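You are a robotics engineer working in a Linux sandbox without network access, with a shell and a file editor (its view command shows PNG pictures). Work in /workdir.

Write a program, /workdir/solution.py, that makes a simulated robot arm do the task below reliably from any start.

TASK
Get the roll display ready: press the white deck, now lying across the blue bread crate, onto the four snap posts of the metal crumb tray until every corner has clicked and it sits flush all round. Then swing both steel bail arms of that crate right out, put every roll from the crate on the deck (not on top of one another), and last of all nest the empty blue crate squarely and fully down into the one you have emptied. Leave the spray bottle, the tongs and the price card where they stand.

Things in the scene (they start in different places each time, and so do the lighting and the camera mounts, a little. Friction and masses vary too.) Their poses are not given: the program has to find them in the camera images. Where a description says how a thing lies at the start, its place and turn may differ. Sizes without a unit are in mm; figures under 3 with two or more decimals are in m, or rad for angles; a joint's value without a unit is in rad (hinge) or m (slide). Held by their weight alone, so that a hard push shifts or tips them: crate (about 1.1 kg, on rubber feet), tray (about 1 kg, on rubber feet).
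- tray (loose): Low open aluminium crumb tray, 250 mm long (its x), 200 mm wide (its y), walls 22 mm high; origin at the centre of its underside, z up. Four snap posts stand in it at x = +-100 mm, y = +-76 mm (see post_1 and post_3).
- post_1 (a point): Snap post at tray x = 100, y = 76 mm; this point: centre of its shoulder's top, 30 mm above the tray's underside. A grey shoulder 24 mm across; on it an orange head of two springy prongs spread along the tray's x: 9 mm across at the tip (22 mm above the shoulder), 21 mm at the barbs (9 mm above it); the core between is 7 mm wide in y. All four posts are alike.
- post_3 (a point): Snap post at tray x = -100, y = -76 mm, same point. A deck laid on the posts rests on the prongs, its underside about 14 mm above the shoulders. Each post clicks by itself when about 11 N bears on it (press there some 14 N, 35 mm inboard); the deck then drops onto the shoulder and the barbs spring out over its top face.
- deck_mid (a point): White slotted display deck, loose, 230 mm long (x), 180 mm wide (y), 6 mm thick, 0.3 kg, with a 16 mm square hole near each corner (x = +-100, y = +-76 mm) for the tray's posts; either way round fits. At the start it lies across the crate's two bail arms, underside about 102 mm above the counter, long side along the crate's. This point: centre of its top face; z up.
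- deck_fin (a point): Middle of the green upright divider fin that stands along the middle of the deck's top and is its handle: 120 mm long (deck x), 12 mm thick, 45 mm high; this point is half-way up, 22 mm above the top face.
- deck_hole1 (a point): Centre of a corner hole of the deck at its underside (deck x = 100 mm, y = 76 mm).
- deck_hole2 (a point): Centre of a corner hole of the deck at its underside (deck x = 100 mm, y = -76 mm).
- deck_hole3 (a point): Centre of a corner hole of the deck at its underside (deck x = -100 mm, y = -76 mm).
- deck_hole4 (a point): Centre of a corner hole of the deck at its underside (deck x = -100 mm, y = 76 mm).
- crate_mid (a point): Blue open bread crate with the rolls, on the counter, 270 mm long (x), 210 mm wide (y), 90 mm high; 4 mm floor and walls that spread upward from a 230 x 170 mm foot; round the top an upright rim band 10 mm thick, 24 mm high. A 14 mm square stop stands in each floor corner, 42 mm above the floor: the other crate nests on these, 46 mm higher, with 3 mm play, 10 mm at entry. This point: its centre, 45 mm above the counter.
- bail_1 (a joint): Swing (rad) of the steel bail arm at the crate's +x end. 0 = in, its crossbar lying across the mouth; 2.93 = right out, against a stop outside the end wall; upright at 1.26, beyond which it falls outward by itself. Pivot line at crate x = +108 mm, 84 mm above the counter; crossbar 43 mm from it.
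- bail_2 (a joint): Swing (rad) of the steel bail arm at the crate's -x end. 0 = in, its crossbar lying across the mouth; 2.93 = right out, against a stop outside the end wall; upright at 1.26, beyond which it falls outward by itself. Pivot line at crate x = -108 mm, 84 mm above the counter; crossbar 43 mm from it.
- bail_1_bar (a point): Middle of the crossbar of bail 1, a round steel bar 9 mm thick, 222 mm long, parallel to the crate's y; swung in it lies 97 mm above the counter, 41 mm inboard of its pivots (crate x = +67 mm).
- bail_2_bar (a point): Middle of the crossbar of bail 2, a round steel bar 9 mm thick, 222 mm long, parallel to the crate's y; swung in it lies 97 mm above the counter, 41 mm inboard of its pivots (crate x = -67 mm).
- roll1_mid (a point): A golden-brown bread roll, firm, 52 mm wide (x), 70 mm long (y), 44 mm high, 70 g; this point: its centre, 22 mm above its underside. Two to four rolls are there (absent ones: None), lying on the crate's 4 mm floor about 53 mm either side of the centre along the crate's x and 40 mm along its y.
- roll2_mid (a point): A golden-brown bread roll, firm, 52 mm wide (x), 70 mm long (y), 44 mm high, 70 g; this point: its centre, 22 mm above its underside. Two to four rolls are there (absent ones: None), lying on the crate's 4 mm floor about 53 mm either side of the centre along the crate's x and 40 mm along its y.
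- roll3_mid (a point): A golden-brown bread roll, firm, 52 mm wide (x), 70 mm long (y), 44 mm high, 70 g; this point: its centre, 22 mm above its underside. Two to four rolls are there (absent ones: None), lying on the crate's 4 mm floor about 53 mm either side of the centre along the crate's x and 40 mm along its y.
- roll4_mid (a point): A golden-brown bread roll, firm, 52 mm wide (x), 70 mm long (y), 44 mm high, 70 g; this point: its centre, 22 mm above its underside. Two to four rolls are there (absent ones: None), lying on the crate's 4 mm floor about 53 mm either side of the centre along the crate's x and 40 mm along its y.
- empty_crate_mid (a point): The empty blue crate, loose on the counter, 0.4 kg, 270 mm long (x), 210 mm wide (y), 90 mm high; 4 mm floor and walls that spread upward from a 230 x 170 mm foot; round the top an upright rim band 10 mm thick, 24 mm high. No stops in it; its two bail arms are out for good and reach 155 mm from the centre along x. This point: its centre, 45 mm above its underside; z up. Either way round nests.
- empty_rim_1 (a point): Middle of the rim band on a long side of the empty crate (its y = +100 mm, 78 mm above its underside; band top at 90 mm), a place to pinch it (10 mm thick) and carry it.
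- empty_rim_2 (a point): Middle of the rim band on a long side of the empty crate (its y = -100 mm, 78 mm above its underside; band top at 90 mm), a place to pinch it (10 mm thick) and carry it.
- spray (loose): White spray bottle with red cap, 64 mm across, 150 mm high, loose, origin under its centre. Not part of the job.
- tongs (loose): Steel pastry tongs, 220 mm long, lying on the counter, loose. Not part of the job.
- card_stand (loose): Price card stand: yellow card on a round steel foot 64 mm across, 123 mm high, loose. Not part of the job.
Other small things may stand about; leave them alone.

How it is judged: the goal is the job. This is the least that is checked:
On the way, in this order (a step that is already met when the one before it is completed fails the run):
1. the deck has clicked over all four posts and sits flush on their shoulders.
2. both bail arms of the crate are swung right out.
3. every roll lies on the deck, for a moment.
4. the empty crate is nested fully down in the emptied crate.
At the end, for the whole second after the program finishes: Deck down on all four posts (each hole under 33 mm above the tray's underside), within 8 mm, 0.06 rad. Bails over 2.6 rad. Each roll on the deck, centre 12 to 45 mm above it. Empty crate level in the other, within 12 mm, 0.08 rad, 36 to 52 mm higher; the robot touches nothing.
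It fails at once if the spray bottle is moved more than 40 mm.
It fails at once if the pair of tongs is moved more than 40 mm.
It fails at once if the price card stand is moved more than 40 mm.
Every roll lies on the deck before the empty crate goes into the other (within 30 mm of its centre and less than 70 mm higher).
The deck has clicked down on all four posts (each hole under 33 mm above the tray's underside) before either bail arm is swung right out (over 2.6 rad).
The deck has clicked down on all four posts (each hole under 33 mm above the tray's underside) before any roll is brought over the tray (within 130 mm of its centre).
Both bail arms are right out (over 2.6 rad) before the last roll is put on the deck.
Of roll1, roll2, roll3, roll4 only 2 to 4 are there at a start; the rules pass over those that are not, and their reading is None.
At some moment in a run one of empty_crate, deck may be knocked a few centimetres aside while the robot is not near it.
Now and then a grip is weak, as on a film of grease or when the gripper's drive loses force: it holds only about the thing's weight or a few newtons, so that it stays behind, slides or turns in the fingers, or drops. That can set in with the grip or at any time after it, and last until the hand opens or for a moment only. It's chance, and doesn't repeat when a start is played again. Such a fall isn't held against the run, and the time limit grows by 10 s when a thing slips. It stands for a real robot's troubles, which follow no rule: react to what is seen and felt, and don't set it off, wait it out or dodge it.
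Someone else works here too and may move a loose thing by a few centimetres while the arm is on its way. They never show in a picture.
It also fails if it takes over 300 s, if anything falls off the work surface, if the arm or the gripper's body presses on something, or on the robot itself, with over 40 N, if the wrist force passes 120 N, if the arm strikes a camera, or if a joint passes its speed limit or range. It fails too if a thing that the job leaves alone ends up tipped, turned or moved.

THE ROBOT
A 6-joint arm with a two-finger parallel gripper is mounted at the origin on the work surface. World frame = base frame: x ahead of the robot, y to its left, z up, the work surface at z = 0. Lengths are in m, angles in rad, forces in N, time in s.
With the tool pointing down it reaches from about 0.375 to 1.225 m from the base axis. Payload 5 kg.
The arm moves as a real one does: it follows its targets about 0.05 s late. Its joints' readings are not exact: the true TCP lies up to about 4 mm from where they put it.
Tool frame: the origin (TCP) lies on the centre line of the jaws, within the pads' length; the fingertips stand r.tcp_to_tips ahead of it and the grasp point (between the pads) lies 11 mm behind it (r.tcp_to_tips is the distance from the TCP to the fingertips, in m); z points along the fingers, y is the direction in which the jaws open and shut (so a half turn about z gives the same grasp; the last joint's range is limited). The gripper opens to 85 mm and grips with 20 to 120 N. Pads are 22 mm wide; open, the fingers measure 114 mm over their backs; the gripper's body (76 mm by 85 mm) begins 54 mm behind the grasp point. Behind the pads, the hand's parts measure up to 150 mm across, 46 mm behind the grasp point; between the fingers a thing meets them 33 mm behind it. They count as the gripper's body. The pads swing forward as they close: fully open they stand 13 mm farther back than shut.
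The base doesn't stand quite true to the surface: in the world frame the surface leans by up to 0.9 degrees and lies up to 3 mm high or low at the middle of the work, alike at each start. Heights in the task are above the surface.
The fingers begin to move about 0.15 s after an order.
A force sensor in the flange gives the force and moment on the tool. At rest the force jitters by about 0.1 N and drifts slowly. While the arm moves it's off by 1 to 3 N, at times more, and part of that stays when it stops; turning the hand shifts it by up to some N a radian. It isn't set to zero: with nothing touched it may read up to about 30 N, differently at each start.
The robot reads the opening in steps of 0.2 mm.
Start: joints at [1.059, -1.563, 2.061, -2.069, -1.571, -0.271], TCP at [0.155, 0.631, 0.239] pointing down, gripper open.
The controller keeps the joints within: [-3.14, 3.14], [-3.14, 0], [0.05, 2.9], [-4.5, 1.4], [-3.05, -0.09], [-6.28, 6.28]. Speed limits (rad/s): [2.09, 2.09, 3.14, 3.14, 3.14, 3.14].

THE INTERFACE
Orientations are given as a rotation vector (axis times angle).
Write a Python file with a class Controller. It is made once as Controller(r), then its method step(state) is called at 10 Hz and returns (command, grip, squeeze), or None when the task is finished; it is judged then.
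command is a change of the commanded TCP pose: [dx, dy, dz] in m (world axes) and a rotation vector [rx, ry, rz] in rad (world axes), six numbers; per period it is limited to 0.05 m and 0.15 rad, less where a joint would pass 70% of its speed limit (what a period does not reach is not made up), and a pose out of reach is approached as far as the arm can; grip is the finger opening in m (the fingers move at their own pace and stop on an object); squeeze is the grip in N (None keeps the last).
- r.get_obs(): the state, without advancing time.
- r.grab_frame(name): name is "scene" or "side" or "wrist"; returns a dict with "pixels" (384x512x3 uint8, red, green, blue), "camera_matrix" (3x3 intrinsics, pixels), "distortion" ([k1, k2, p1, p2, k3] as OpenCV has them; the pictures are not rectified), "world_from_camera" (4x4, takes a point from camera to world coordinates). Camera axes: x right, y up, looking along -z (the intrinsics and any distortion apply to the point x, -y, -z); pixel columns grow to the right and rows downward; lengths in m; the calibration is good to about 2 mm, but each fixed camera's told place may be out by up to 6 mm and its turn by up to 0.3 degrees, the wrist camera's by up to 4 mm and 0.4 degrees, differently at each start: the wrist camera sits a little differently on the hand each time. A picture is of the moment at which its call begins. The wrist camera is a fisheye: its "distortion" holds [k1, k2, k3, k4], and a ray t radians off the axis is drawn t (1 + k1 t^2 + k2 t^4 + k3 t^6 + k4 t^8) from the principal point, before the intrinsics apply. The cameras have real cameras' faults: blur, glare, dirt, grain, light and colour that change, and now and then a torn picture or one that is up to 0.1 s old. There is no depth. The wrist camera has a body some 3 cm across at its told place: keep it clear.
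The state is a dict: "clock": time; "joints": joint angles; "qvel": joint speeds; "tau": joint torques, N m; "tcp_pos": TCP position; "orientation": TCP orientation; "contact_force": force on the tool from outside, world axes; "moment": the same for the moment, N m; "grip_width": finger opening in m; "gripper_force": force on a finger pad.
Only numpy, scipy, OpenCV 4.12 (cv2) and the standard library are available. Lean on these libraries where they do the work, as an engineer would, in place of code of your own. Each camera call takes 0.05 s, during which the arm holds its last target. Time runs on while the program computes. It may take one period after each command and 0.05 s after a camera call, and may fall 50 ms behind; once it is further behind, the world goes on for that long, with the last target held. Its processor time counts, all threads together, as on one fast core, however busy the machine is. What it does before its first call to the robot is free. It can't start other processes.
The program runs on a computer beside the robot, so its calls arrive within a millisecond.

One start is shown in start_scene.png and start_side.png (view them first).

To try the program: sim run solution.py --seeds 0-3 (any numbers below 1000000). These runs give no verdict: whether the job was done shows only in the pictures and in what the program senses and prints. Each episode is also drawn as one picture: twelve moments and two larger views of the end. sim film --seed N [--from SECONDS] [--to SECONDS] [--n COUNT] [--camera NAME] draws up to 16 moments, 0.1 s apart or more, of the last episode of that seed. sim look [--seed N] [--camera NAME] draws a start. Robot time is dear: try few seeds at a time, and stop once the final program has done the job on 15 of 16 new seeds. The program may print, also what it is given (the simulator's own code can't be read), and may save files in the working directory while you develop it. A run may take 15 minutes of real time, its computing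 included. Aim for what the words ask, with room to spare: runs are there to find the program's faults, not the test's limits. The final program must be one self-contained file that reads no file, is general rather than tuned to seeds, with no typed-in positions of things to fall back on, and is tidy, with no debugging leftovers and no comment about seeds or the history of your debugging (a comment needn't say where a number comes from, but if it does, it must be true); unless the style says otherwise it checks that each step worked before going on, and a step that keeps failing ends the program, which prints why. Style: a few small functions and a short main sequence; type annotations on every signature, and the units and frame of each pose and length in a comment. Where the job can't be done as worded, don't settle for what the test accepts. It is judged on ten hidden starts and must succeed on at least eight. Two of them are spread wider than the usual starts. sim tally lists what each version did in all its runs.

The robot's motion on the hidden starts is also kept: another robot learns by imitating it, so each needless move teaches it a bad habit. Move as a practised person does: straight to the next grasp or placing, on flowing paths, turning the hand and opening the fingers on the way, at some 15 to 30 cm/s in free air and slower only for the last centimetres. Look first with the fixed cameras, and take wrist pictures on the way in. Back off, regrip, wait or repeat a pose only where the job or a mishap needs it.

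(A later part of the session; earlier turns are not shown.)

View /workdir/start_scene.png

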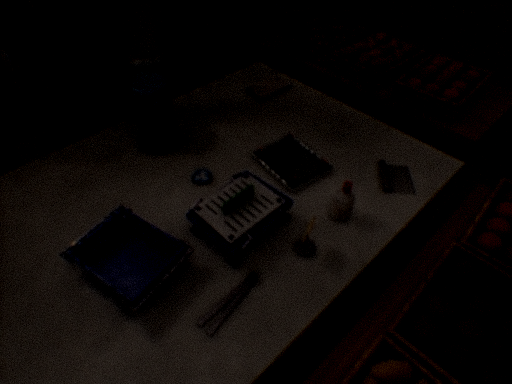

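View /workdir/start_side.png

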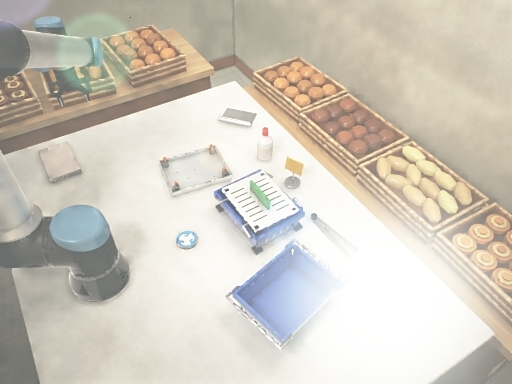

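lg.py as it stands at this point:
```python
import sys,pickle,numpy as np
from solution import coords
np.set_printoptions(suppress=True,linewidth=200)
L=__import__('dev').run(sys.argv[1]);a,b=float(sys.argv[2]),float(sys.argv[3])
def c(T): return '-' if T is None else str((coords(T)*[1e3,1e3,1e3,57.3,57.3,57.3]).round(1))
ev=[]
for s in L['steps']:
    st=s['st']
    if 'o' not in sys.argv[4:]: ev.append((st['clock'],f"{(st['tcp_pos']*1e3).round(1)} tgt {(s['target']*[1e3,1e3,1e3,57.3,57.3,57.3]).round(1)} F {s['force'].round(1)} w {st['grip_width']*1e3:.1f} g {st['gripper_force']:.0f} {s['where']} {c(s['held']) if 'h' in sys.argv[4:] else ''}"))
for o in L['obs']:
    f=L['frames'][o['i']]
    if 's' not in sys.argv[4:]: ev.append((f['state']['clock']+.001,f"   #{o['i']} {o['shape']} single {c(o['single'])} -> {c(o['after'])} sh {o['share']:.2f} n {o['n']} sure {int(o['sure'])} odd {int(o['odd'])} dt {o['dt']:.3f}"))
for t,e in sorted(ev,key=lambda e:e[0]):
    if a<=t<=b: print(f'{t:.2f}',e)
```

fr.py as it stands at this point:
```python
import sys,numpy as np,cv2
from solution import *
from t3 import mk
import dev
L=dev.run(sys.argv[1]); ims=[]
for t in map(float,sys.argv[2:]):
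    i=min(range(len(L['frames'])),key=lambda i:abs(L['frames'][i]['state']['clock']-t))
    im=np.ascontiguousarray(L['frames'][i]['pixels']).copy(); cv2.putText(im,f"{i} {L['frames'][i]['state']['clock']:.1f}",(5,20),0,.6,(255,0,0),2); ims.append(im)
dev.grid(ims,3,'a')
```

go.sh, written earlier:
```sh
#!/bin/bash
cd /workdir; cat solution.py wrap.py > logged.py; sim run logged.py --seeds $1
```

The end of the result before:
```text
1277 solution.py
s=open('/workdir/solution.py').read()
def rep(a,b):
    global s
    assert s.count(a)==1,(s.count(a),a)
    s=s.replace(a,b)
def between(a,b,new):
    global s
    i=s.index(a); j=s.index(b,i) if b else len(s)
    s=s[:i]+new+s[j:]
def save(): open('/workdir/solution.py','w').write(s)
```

```bash
cd /workdir && rm -f data/run_*.pkl; sim run solution.py --seeds 200-207
```

```text
seed 200: ran (55.17 s, 0.37 s of it while the program computed)
  peaks (forces smoothed over 0.04 s; joint_speed as a share of its limit): {'wrist_N': 54.73, 'joint_speed': 0.52}
seed 201: ran (62.42 s, 0.32 s of it while the program computed)
  peaks (forces smoothed over 0.04 s; joint_speed as a share of its limit): {'wrist_N': 59.04, 'joint_speed': 0.53}; upsets: ['deck knocked at 13.6 s']
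seed 202: ran (104.18 s, 1.68 s of it while the program computed)
  peaks (forces smoothed over 0.04 s; joint_speed as a share of its limit): {'wrist_N': 81.53, 'joint_speed': 0.52}; upsets: ['empty_crate knocked at 36.0 s']
  printed:
    43.3 s, trying to nest the empty crate: it has turned in the fingers
    58.2 s, trying to nest the empty crate: it has turned in the fingers
    73.1 s, trying to nest the empty crate: it has turned in the fingers
    88.0 s, trying to nest the empty crate: it has turned in the fingers
    102.8 s, trying to nest the empty crate: it has turned in the fingers
    Stopping: could not nest the empty crate in 5 tries
seed 203: ran (58.16 s, 0.31 s of it while the program computed)
  peaks (forces smoothed over 0.04 s; joint_speed as a share of its limit): {'wrist_N': 54.81, 'joint_speed': 0.52}; upsets: ['tray was moved 23 mm at 9.5 s', 'deck knocked at 20.5 s']
  printed:
    10.8 s, trying to fit the deck: the deck sits on the posts' tips
seed 204: ran (59.37 s, 0.42 s of it while the program computed)
  peaks (forces smoothed over 0.04 s; joint_speed as a share of its limit): {'wrist_N': 54.45, 'joint_speed': 0.53}; upsets: ['empty_crate knocked at 25.5 s']
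seed 205: ran (67.61 s, 0.36 s of it while the program computed)
  peaks (forces smoothed over 0.04 s; joint_speed as a share of its limit): {'wrist_N': 56.74, 'joint_speed': 0.51}; upsets: ['tray was moved 21 mm at 8.4 s', 'empty_crate knocked at 14.4 s']
  printed:
    10.2 s, trying to fit the deck: the deck sits on the posts' tips
seed 206: ran (70.38 s, 0.38 s of it while the program computed)
  peaks (forces smoothed over 0.04 s; joint_speed as a share of its limit): {'wrist_N': 59.64, 'joint_speed': 0.56}; upsets: ['tray was moved 22 mm at 9.0 s', 'deck knocked at 64.0 s']
  printed:
    10.4 s, trying to fit the deck: the deck sits on the posts' tips
seed 207: ran (61.4 s, 0.45 s of it while the program computed)
  peaks (forces smoothed over 0.04 s; joint_speed as a share of its limit): {'wrist_N': 53.09, 'joint_speed': 0.53}; upsets: ['tray was moved 16 mm at 8.0 s', 'deck knocked at 49.1 s']
  printed:
    41.6 s, trying to move a roll: the hand ran into something
    46.0 s, trying to move a roll: the hand ran into something
    50.3 s, trying to move a roll: the hand ran into something
    54.8 s, trying to move a roll: the hand ran into something
    59.2 s, trying to move a roll: the hand ran into something
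    Stopping: could not move a roll in 5 tries
seed 200 drawn, picture: /workdir/pics/film_89_200.png
seed 201 drawn, picture: /workdir/pics/film_89_201.png
seed 202 drawn, picture: /workdir/pics/film_89_202.png
seed 203 drawn, picture: /workdir/pics/film_89_203.png
seed 204 drawn, picture: /workdir/pics/film_89_204.png
seed 205 drawn, picture: /workdir/pics/film_89_205.png
seed 206 drawn, picture: /workdir/pics/film_89_206.png
seed 207 drawn, picture: /workdir/pics/film_89_207.png
8 run
```

```bash
cd /workdir && ./go.sh 202,207 | grep -v drawn; ls data/run_*
```

View /workdir/pics/film_89_207.png

View /workdir/pics/film_89_202.png

```text
seed 202: ran (70.76 s, 0.56 s of it while the program computed)
  peaks (forces smoothed over 0.04 s; joint_speed as a share of its limit): {'wrist_N': 66.57, 'joint_speed': 0.52}; upsets: ['empty_crate knocked at 36.0 s']
  printed:
    log 60c6
    43.1 s, trying to nest the empty crate: it has turned in the fingers
    62.2 s, trying to nest the empty crate: the crate is not squarely down
    mount [ 1.03 -2.62 -0.09 -0.23  0.03 -0.01]
seed 207: ran (63.71 s, 0.51 s of it while the program computed)
  peaks (forces smoothed over 0.04 s; joint_speed as a share of its limit): {'wrist_N': 54.1, 'joint_speed': 0.53}; upsets: ['tray was moved 16 mm at 8.1 s', 'deck knocked at 51.4 s']
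  printed:
    log d601
    mount [ 1.14  0.75  1.09 -0.29  0.16  0.15]
2 run
data/run_60c6.pkl
data/run_d601.pkl
```

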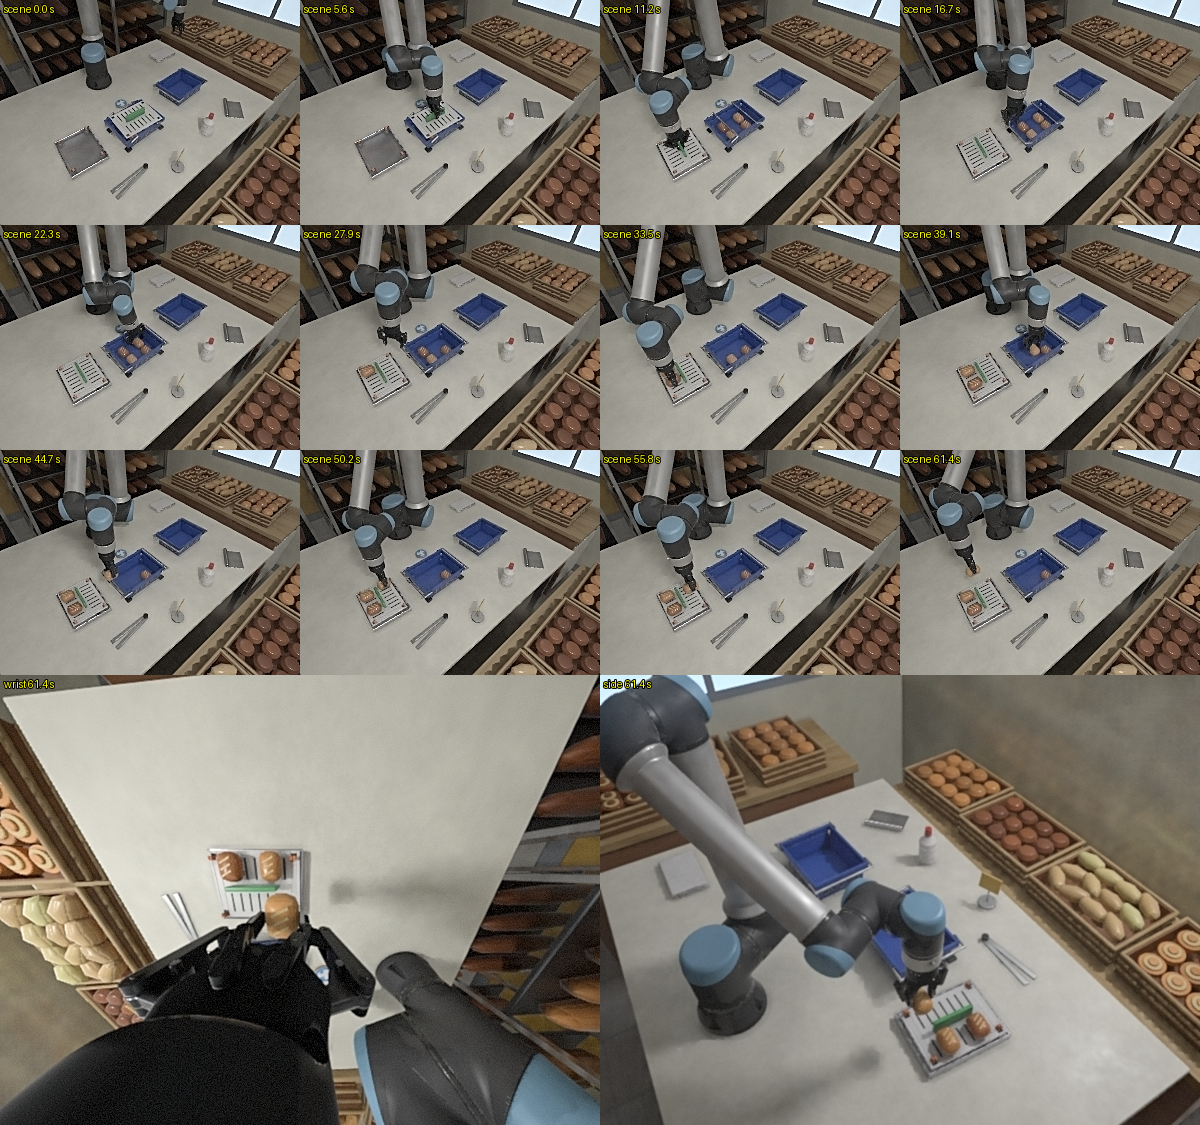

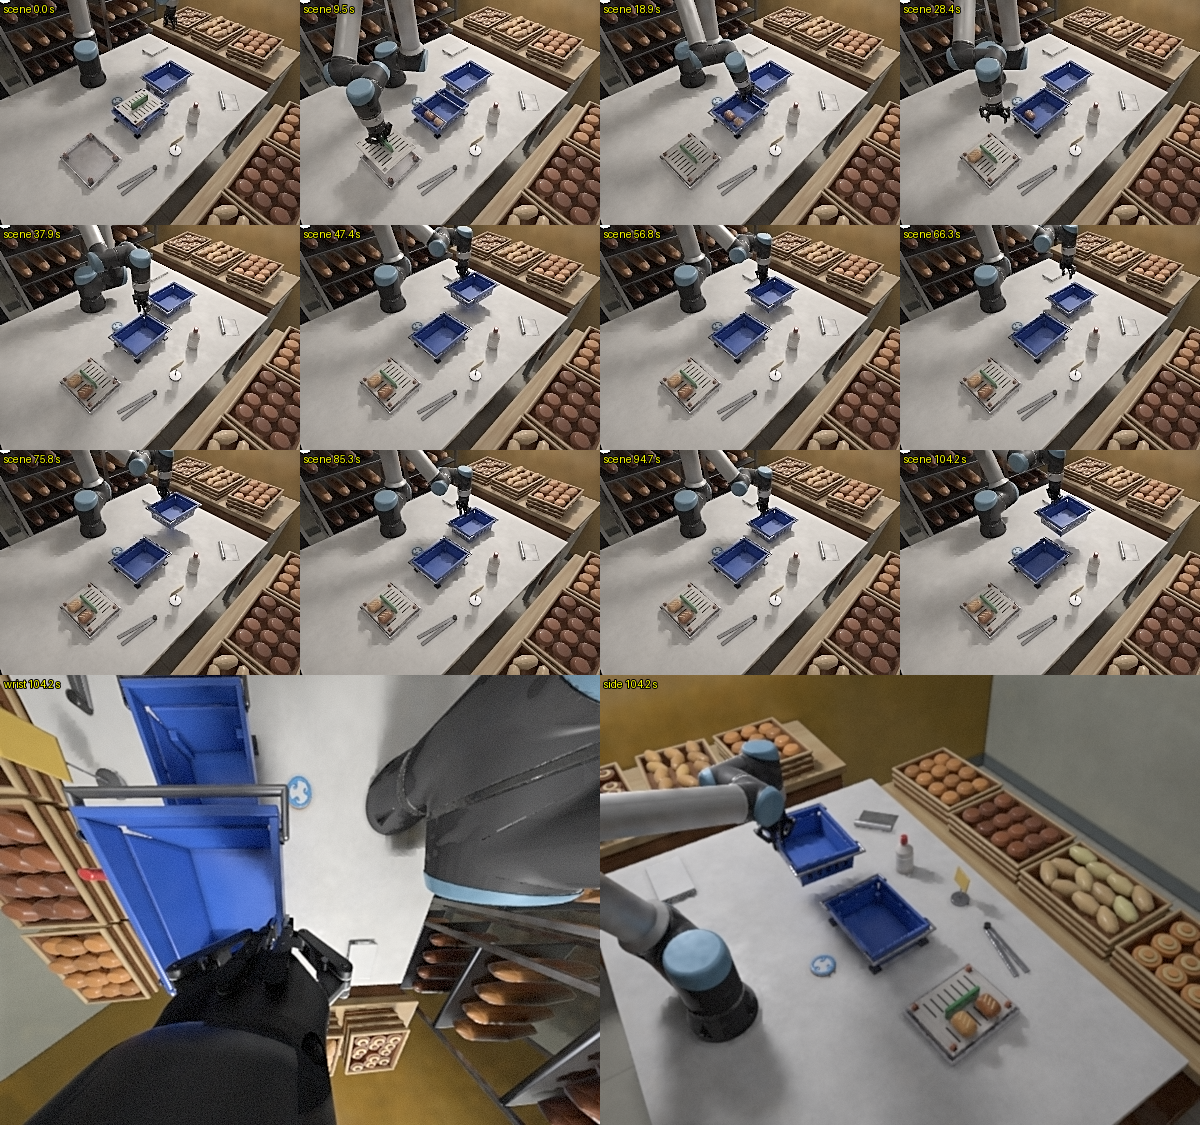

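```bash
cd /workdir && python3 lg.py d601 34 45 h | ./sq | cut -c1-230 | awk '/#/||NR%2==0' | head -90; python3 fr.py d601 25.5 32.5 38 39.8 40.3 40.8; python3 -c "
import cv2
a=cv2.imread('pics/film_89_207.png')[675:,:600]; a=cv2.resize(a,(512,384)); b=cv2.imread('pics/a.png'); b[384:,1024:]=a; cv2.imwrite('pics/a.png',b)"
```

View /workdir/pics/a.png

```text
34.11 [531. -434.6 64. ] tgt [531.1 -434.7 61.2 -93.8 -0.1 -0. ] F [-0.3 -0.1 -1. ] w 57.6 g 25 /lay_roll/set_down/press [0. 0. -18. -90. 0. 0.]
34.31 [531.2 -434.8 60.2] tgt [531.2 -434.8 60.2 -93.8 -0.1 -0. ] F [-1.6 2.8 15.8] w 57.6 g 25 /lay_roll/release/grip -
34.51 [531.3 -435. 60.5] tgt [531.2 -434.8 60.2 -93.8 -0.1 -0. ] F [0.3 -0. -0.8] w 63.3 g 0 /lay_roll/release/grip -
34.71 [531. -434.7 63.1] tgt [531.2 -434.8 77.5 -93.8 -0.1 -0. ] F [-0.5 0.4 -0.5] w 73.6 g 0 /lay_roll/release/move/run -
34.91 [531. -434.7 86.5] tgt [531.2 -434.8 117.7 -93.8 -0.1 -0. ] F [-0.4 0.4 -2.4] w 73.6 g 0 /lay_roll/release/move/run -
35.11 [531.2 -434.9 130.2] tgt [532.1 -428.3 157.5 -92.1 -0.1 -0.3] F [-0.8 0.2 -0.7] w 73.6 g 0 /take_roll/reach/move/run -
35.36 [533.2 -421.6 163.5] tgt [536.7 -395.5 172.3 -83.6 -0.1 -1.7] F [0.1 0.6 -1.8] w 72.0 g 0 /take_roll/reach/move/run -
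35.56 [539. -381.7 171.7] tgt [544.1 -343.1 168.4 -70.1 -0.1 -3.9] F [-0.5 -0.8 -0.9] w 72.0 g 0 /take_roll/reach/move/run -
35.76 [546.2 -328.8 167.4] tgt [551.4 -290.6 164.6 -56.5 -0.1 -6.1] F [0. -2.1 -2. ] w 72.0 g 0 /take_roll/reach/move/run -
35.96 [553.6 -276.3 163.5] tgt [558.8 -238.2 160.7 -42.9 -0. -8.3] F [0.2 -1.4 -0.9] w 72.0 g 0 /take_roll/reach/move/run -
36.16 [561. -223.9 159.6] tgt [566.2 -185.8 156.8 -29.4 -0. -10.6] F [0.3 -1.8 -0.1] w 72.0 g 0 /take_roll/reach/move/run -
36.26 #75 roll [574.9 -120.1 5.5 -87.4 -0.1 0. ] -> [574.9 -120.1 5.5 -87.4 -0.1 0. ] sh 1.00 n 35 sure 0 odd 0
36.51 [570.1 -147.2 154.5] tgt [572.5 -117.6 153. -7.9 -0. -10.1] F [0.9 -1.9 -0.2] w 72.0 g 0 /take_roll/reach -
36.51 #76 roll [574.9 -121.1 5.7 -87.9 -0.1 0. ] -> [575.1 -120.8 6.2 -87.2 -0.1 0. ] sh 1.00 n 46 sure 1 odd 0
36.66 [572. -125.7 153.4] tgt [573.2 -106. 152.8 -0.8 -0. -9.5] F [1.6 -2.3 0.5] w 72.0 g 0 /take_roll/reach -
36.66 #77 roll [574.7 -121.1 5.8 -89.5 -0.1 0. ] -> [575.1 -121. 6.5 -87.9 -0.1 0. ] sh 0.98 n 46 sure 1 odd 0
36.81 [573. -111.1 152.9] tgt [574.4 -100.4 148.7 1.6 -0. -9.7] F [2.2 -3.5 -0.4] w 72.0 g 0 /take_roll/reach/move/run -
36.81 #78 roll [574.9 -120.9 5.8 -89.4 -0.1 0. ] -> [575. -120.9 6.4 -88.4 -0.1 0. ] sh 1.00 n 46 sure 1 odd 0
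36.96 [574. -103. 150.8] tgt [574.4 -101.8 140.8 1.5 -0. -9.7] F [2. -3. -0.1] w 72.0 g 0 /take_roll/reach/move/run -
36.96 #79 roll [574.6 -120.8 5.7 -89.6 -0.1 0. ] -> [574.9 -120.9 6.3 -88.7 -0.1 0. ] sh 1.00 n 46 sure 1 odd 0
37.11 [574.6 -101.1 144.7] tgt [574.5 -103.8 128.9 1.5 -0. -9.7] F [1.8 -1.9 0.9] w 72.0 g 0 /take_roll/reach/move/run -
37.21 #80 roll [574.8 -120.7 5.8 -90.2 -0.1 0. ] -> [574.9 -120.8 6.2 -89.1 -0.1 0. ] sh 1.00 n 46 sure 1 odd 0
37.46 [574.7 -107.9 104.6] tgt [574.7 -111.5 83. 0.9 -0. -9.6] F [1.1 -2. 0.2] w 72.0 g 0 /take_roll/reach/move/run -
37.46 #81 roll [574.4 -120.6 5.8 -90.6 -0.1 0. ] -> [574.9 -120.8 6.2 -89.4 -0.1 0. ] sh 1.00 n 46 sure 1 odd 0
37.61 [574.9 -110.5 89.6] tgt [574.7 -113.6 70.1 0.7 -0. -9.6] F [2.4 -1.4 0.2] w 72.0 g 0 /take_roll/reach/move/run -
37.81 [574.7 -114.7 63.8] tgt [574.8 -117.2 48.9 0.6 -0. -9.6] F [1. -1.3 -0.2] w 72.0 g 0 /take_roll/reach/move/run -
38.01 [574.8 -118.2 43.5] tgt [574.8 -120.1 31.6 0.6 -0. -9.6] F [2.2 -1.5 0.1] w 72.0 g 0 /take_roll/reach/run -
38.21 [574.8 -120.6 28.8] tgt [574.9 -121.4 24.2 0.6 -0. -9.6] F [2. -1.4 -0.8] w 72.0 g 0 /take_roll/pinch/grip -
38.41 [574.8 -121.4 24.1] tgt [574.9 -121.4 24.2 0.6 -0. -9.6] F [1.6 -2.1 -0.9] w 66.2 g 0 /take_roll/pinch/grip -
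38.61 [575.2 -121.6 24.6] tgt [574.8 -120.3 30.7 0.6 -0. -9.6] F [0.9 -1.7 6.2] w 55.6 g 25 /take_roll/move/run [0. 0. -18. -90. 0. 0.]
38.81 [574.5 -119.1 37.2] tgt [574.8 -114.9 62.7 0.6 -0. -9.6] F [1. -0.7 -1.4] w 55.3 g 26 /take_roll/move/run [0. 0. -18. -90. 0. 0.]
39.01 [574.6 -112.5 76.2] tgt [574.6 -106.2 114. 0.6 -0. -9.6] F [1.5 -1.2 -2. ] w 55.3 g 26 /take_roll/move/run [0. 0. -18. -90. 0. 0.]
39.21 [573.6 -106.7 124.7] tgt [567.8 -113.2 145.9 -4.4 -0. -9.1] F [2.2 -1.9 -1.5] w 55.3 g 26 /lay_roll/move/run [0. 0. -18. -90. 0. 0.]
39.41 [564.5 -119.3 149.8] tgt [552.2 -141. 152.2 -16.2 -0.1 -7.9] F [1.7 -1.1 0.1] w 55.3 g 26 /lay_roll/move/run [0. 0. -18. -90. 0. 0.]
39.41 #82 deck [490.2 -383. 38. -3.8 -0. -0.1] -> [490.2 -383. 38. -3.8 -0. -0.1] sh 0.82 n 107 sure 0 odd 0
39.56 [556.4 -133.4 152.4] tgt [543.3 -157.5 152. -23. -0.1 -7.2] F [1.2 -1.4 -1.4] w 55.3 g 26 /lay_roll/move/run [0. 0. -18. -90. 0. 0.]
39.66 #83 deck [490. -383. 37.8 -3.8 -0. -0.1] -> [490.1 -383.1 37.8 -3.8 -0. -0.1] sh 0.85 n 104 sure 1 odd 0
39.91 [529.4 -183. 151.7] tgt [516.3 -207.1 151.5 -43.3 -0.1 -5.1] F [-0.6 -0.8 -1.4] w 55.3 g 26 /lay_roll/move/run [0. 0. -18. -90. 0. 0.]
39.91 #84 deck [489.8 -382.9 37.8 -4. -0. -0.1] -> [489.9 -383. 37.7 -3.9 0. -0.1] sh 0.86 n 109 sure 1 odd 0
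40.06 [520.4 -199.6 151.5] tgt [507.3 -223.6 151.3 -50. -0.1 -4.5] F [2. -0.8 -1.2] w 55.3 g 26 /lay_roll/move/run [0. 0. -18. -90. 0. 0.]
40.16 #85 deck [489.9 -383.1 37.7 -3.9 -0. -0.1] -> [489.9 -383.1 37.7 -3.9 0. -0.1] sh 0.97 n 109 sure 1 odd 0
40.41 [493.6 -249.1 151.1] tgt [480.6 -273.2 150.9 -70.3 -0.1 -2.4] F [0.5 -0.1 -1.5] w 55.3 g 26 /lay_roll/move/run [0. 0. -18. -90. 0. 0.]
40.41 #86 deck [489.9 -383.3 37.9 -3.9 -0. -0.1] -> [489.9 -383.2 37.7 -3.9 0. -0.1] sh 0.99 n 112 sure 1 odd 0
40.56 [484.6 -265.6 150.9] tgt [471.7 -289.7 150.8 -77. -0.1 -1.7] F [-0.4 1.7 -2.7] w 55.3 g 26 /lay_roll/move/run [0. 0. -18. -90. 0. 0.]
40.66 #87 deck [489.9 -383.6 38. -3.9 -0. -0.1] -> [489.9 -383.2 37.7 -3.9 0. -0.1] sh 1.00 n 109 sure 1 odd 0
40.91 [459.2 -313.2 148.9] tgt [451.6 -327. 140.1 -92.2 -0.1 -0.2] F [1.1 0.1 -0.2] w 55.3 g 26 /lay_roll/move/run [0. 0. -18. -90. 0. 0.]
41.11 [450.4 -329.5 134.5] tgt [449.4 -331.2 115.6 -93.9 -0.1 -0. ] F [-1.3 0.5 -1.4] w 55.3 g 26 /lay_roll/move/run [0. 0. -18. -90. 0. 0.]
41.31 [449.4 -331.3 107.9] tgt [449.4 -331.2 87.6 -93.9 -0.1 -0. ] F [-1. 0.3 -1.4] w 55.3 g 26 /lay_roll/move/run [0. 0. -18. -90. 0. 0.]
41.51 [449.3 -331.1 81.7] tgt [449.4 -331.3 70.1 -93.9 -0.1 -0. ] F [-0.1 -0.1 -0.9] w 55.3 g 26 /lay_roll/set_down/run [0. 0. -18. -90. 0. 0.]
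41.71 [449.2 -331.1 67.9] tgt [449.4 -331.3 64.6 -93.9 -0.1 -0. ] F [0. 0. 0.] w 55.3 g 26 /lay_roll/set_down/press [0. 0. -18. -90. 0. 0.]
41.91 [449.3 -331.2 63.6] tgt [449.4 -331.3 61.4 -93.9 -0.1 -0. ] F [1.1 0.5 1.4] w 55.3 g 26 /lay_roll/set_down/press [0. 0. -18. -90. 0. 0.]
42.11 [449.4 -331.2 60.3] tgt [449.4 -331.3 57.5 -93.9 -0.1 -0. ] F [1.1 0.2 0.9] w 55.3 g 26 /lay_roll/set_down/press [0. 0. -18. -90. 0. 0.]
42.31 [449.7 -331.7 58.4] tgt [449.4 -331.4 58.5 -93.9 -0.2 -0. ] F [0.2 1.1 7.8] w 55.1 g 24 /lay_roll/release/grip -
42.51 [449.4 -331.4 58.5] tgt [449.4 -331.4 64.2 -93.9 -0.2 -0. ] F [0.6 0.3 1.4] w 71.3 g 0 /lay_roll/release/move/run -
42.71 [449.3 -331.2 70.1] tgt [449.4 -331.4 93. -93.9 -0.2 -0. ] F [-0.2 0.4 0.3] w 71.3 g 0 /lay_roll/release/move/run -
42.91 [449.3 -331.3 105.1] tgt [449.4 -331.4 139. -93.9 -0.2 -0. ] F [-0.3 0.3 0.9] w 71.3 g 0 /lay_roll/release/move/run -
43.16 [450.6 -328.4 148.2] tgt [456.1 -315.2 166.6 -88.9 -0.1 0.2] F [-0.2 0.8 -0.3] w 71.3 g 0 /take_roll/reach/move/run -
43.36 [460. -306.7 169.6] tgt [471.8 -277.3 169.8 -77.3 -0.1 0.8] F [0.8 -0.2 2.1] w 72.0 g 0 /take_roll/reach/move/run -
43.56 [476.8 -265.6 169.1] tgt [489.7 -234.1 166.8 -64. -0.1 1.5] F [0.7 -0.2 0.2] w 72.0 g 0 /take_roll/reach/move/run -
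43.76 [494.7 -222.3 166. ] tgt [507.6 -190.9 163.9 -50.7 -0.1 2.2] F [0.3 0.2 0.7] w 72.0 g 0 /take_roll/reach/move/run -
43.96 [512.6 -179.1 163.1] tgt [525.5 -147.7 160.9 -37.4 -0.1 2.8] F [0.3 -2.7 2. ] w 72.0 g 0 /take_roll/reach/move/run -
44.16 [530.5 -135.9 160.1] tgt [544. -105.9 157.6 -23.7 -0. 4.4] F [0.5 -1.7 1. ] w 72.0 g 0 /take_roll/reach/move/run -
44.16 #89 roll [574.6 -14.2 5.1 -82.4 -0.1 0. ] -> [574.6 -14.2 5.1 -82.4 -0.1 0. ] sh 1.00 n 35 sure 0 odd 0
44.31 [539.8 -114.9 158.4] tgt [553.6 -85.7 155.8 -16.7 -0. 5.6] F [0.5 -3.9 1.8] w 72.0 g 0 /take_roll/reach/move/run -
44.41 #90 roll [573.9 -15.3 4.8 -85.2 -0.1 -0. ] -> [574.3 -15.2 5.7 -83.3 -0.1 -0. ] sh 1.00 n 46 sure 1 odd 0
44.66 [567. -57.9 153.3] tgt [574.5 -40.6 148.6 4.5 -0. 9.3] F [2. -2.9 0.8] w 72.0 g 0 /take_roll/reach/move/run -
44.66 #91 roll [573.2 -16.6 4.7 -84.6 -0.1 -0. ] -> [574.1 -16.1 6.4 -83.4 -0.1 -0. ] sh 0.98 n 46 sure 1 odd 0
44.81 [572.7 -45.4 150.6] tgt [576.3 -34.8 141.1 6.5 0. 9.4] F [3.1 -2.9 1.3] w 72.0 g 0 /take_roll/reach/move/run -
44.81 #92 roll [573.1 -17.1 4.7 -85.3 -0.1 0. ] -> [574. -16.9 7.2 -84. -0.1 -0. ] sh 0.96 n 46 sure 1 odd 0
44.96 [575.8 -37.5 144.7] tgt [576. -33. 129.4 6.3 0. 9.4] F [2.3 -3.3 1.7] w 72.0 g 0 /take_roll/reach/move/run -
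```

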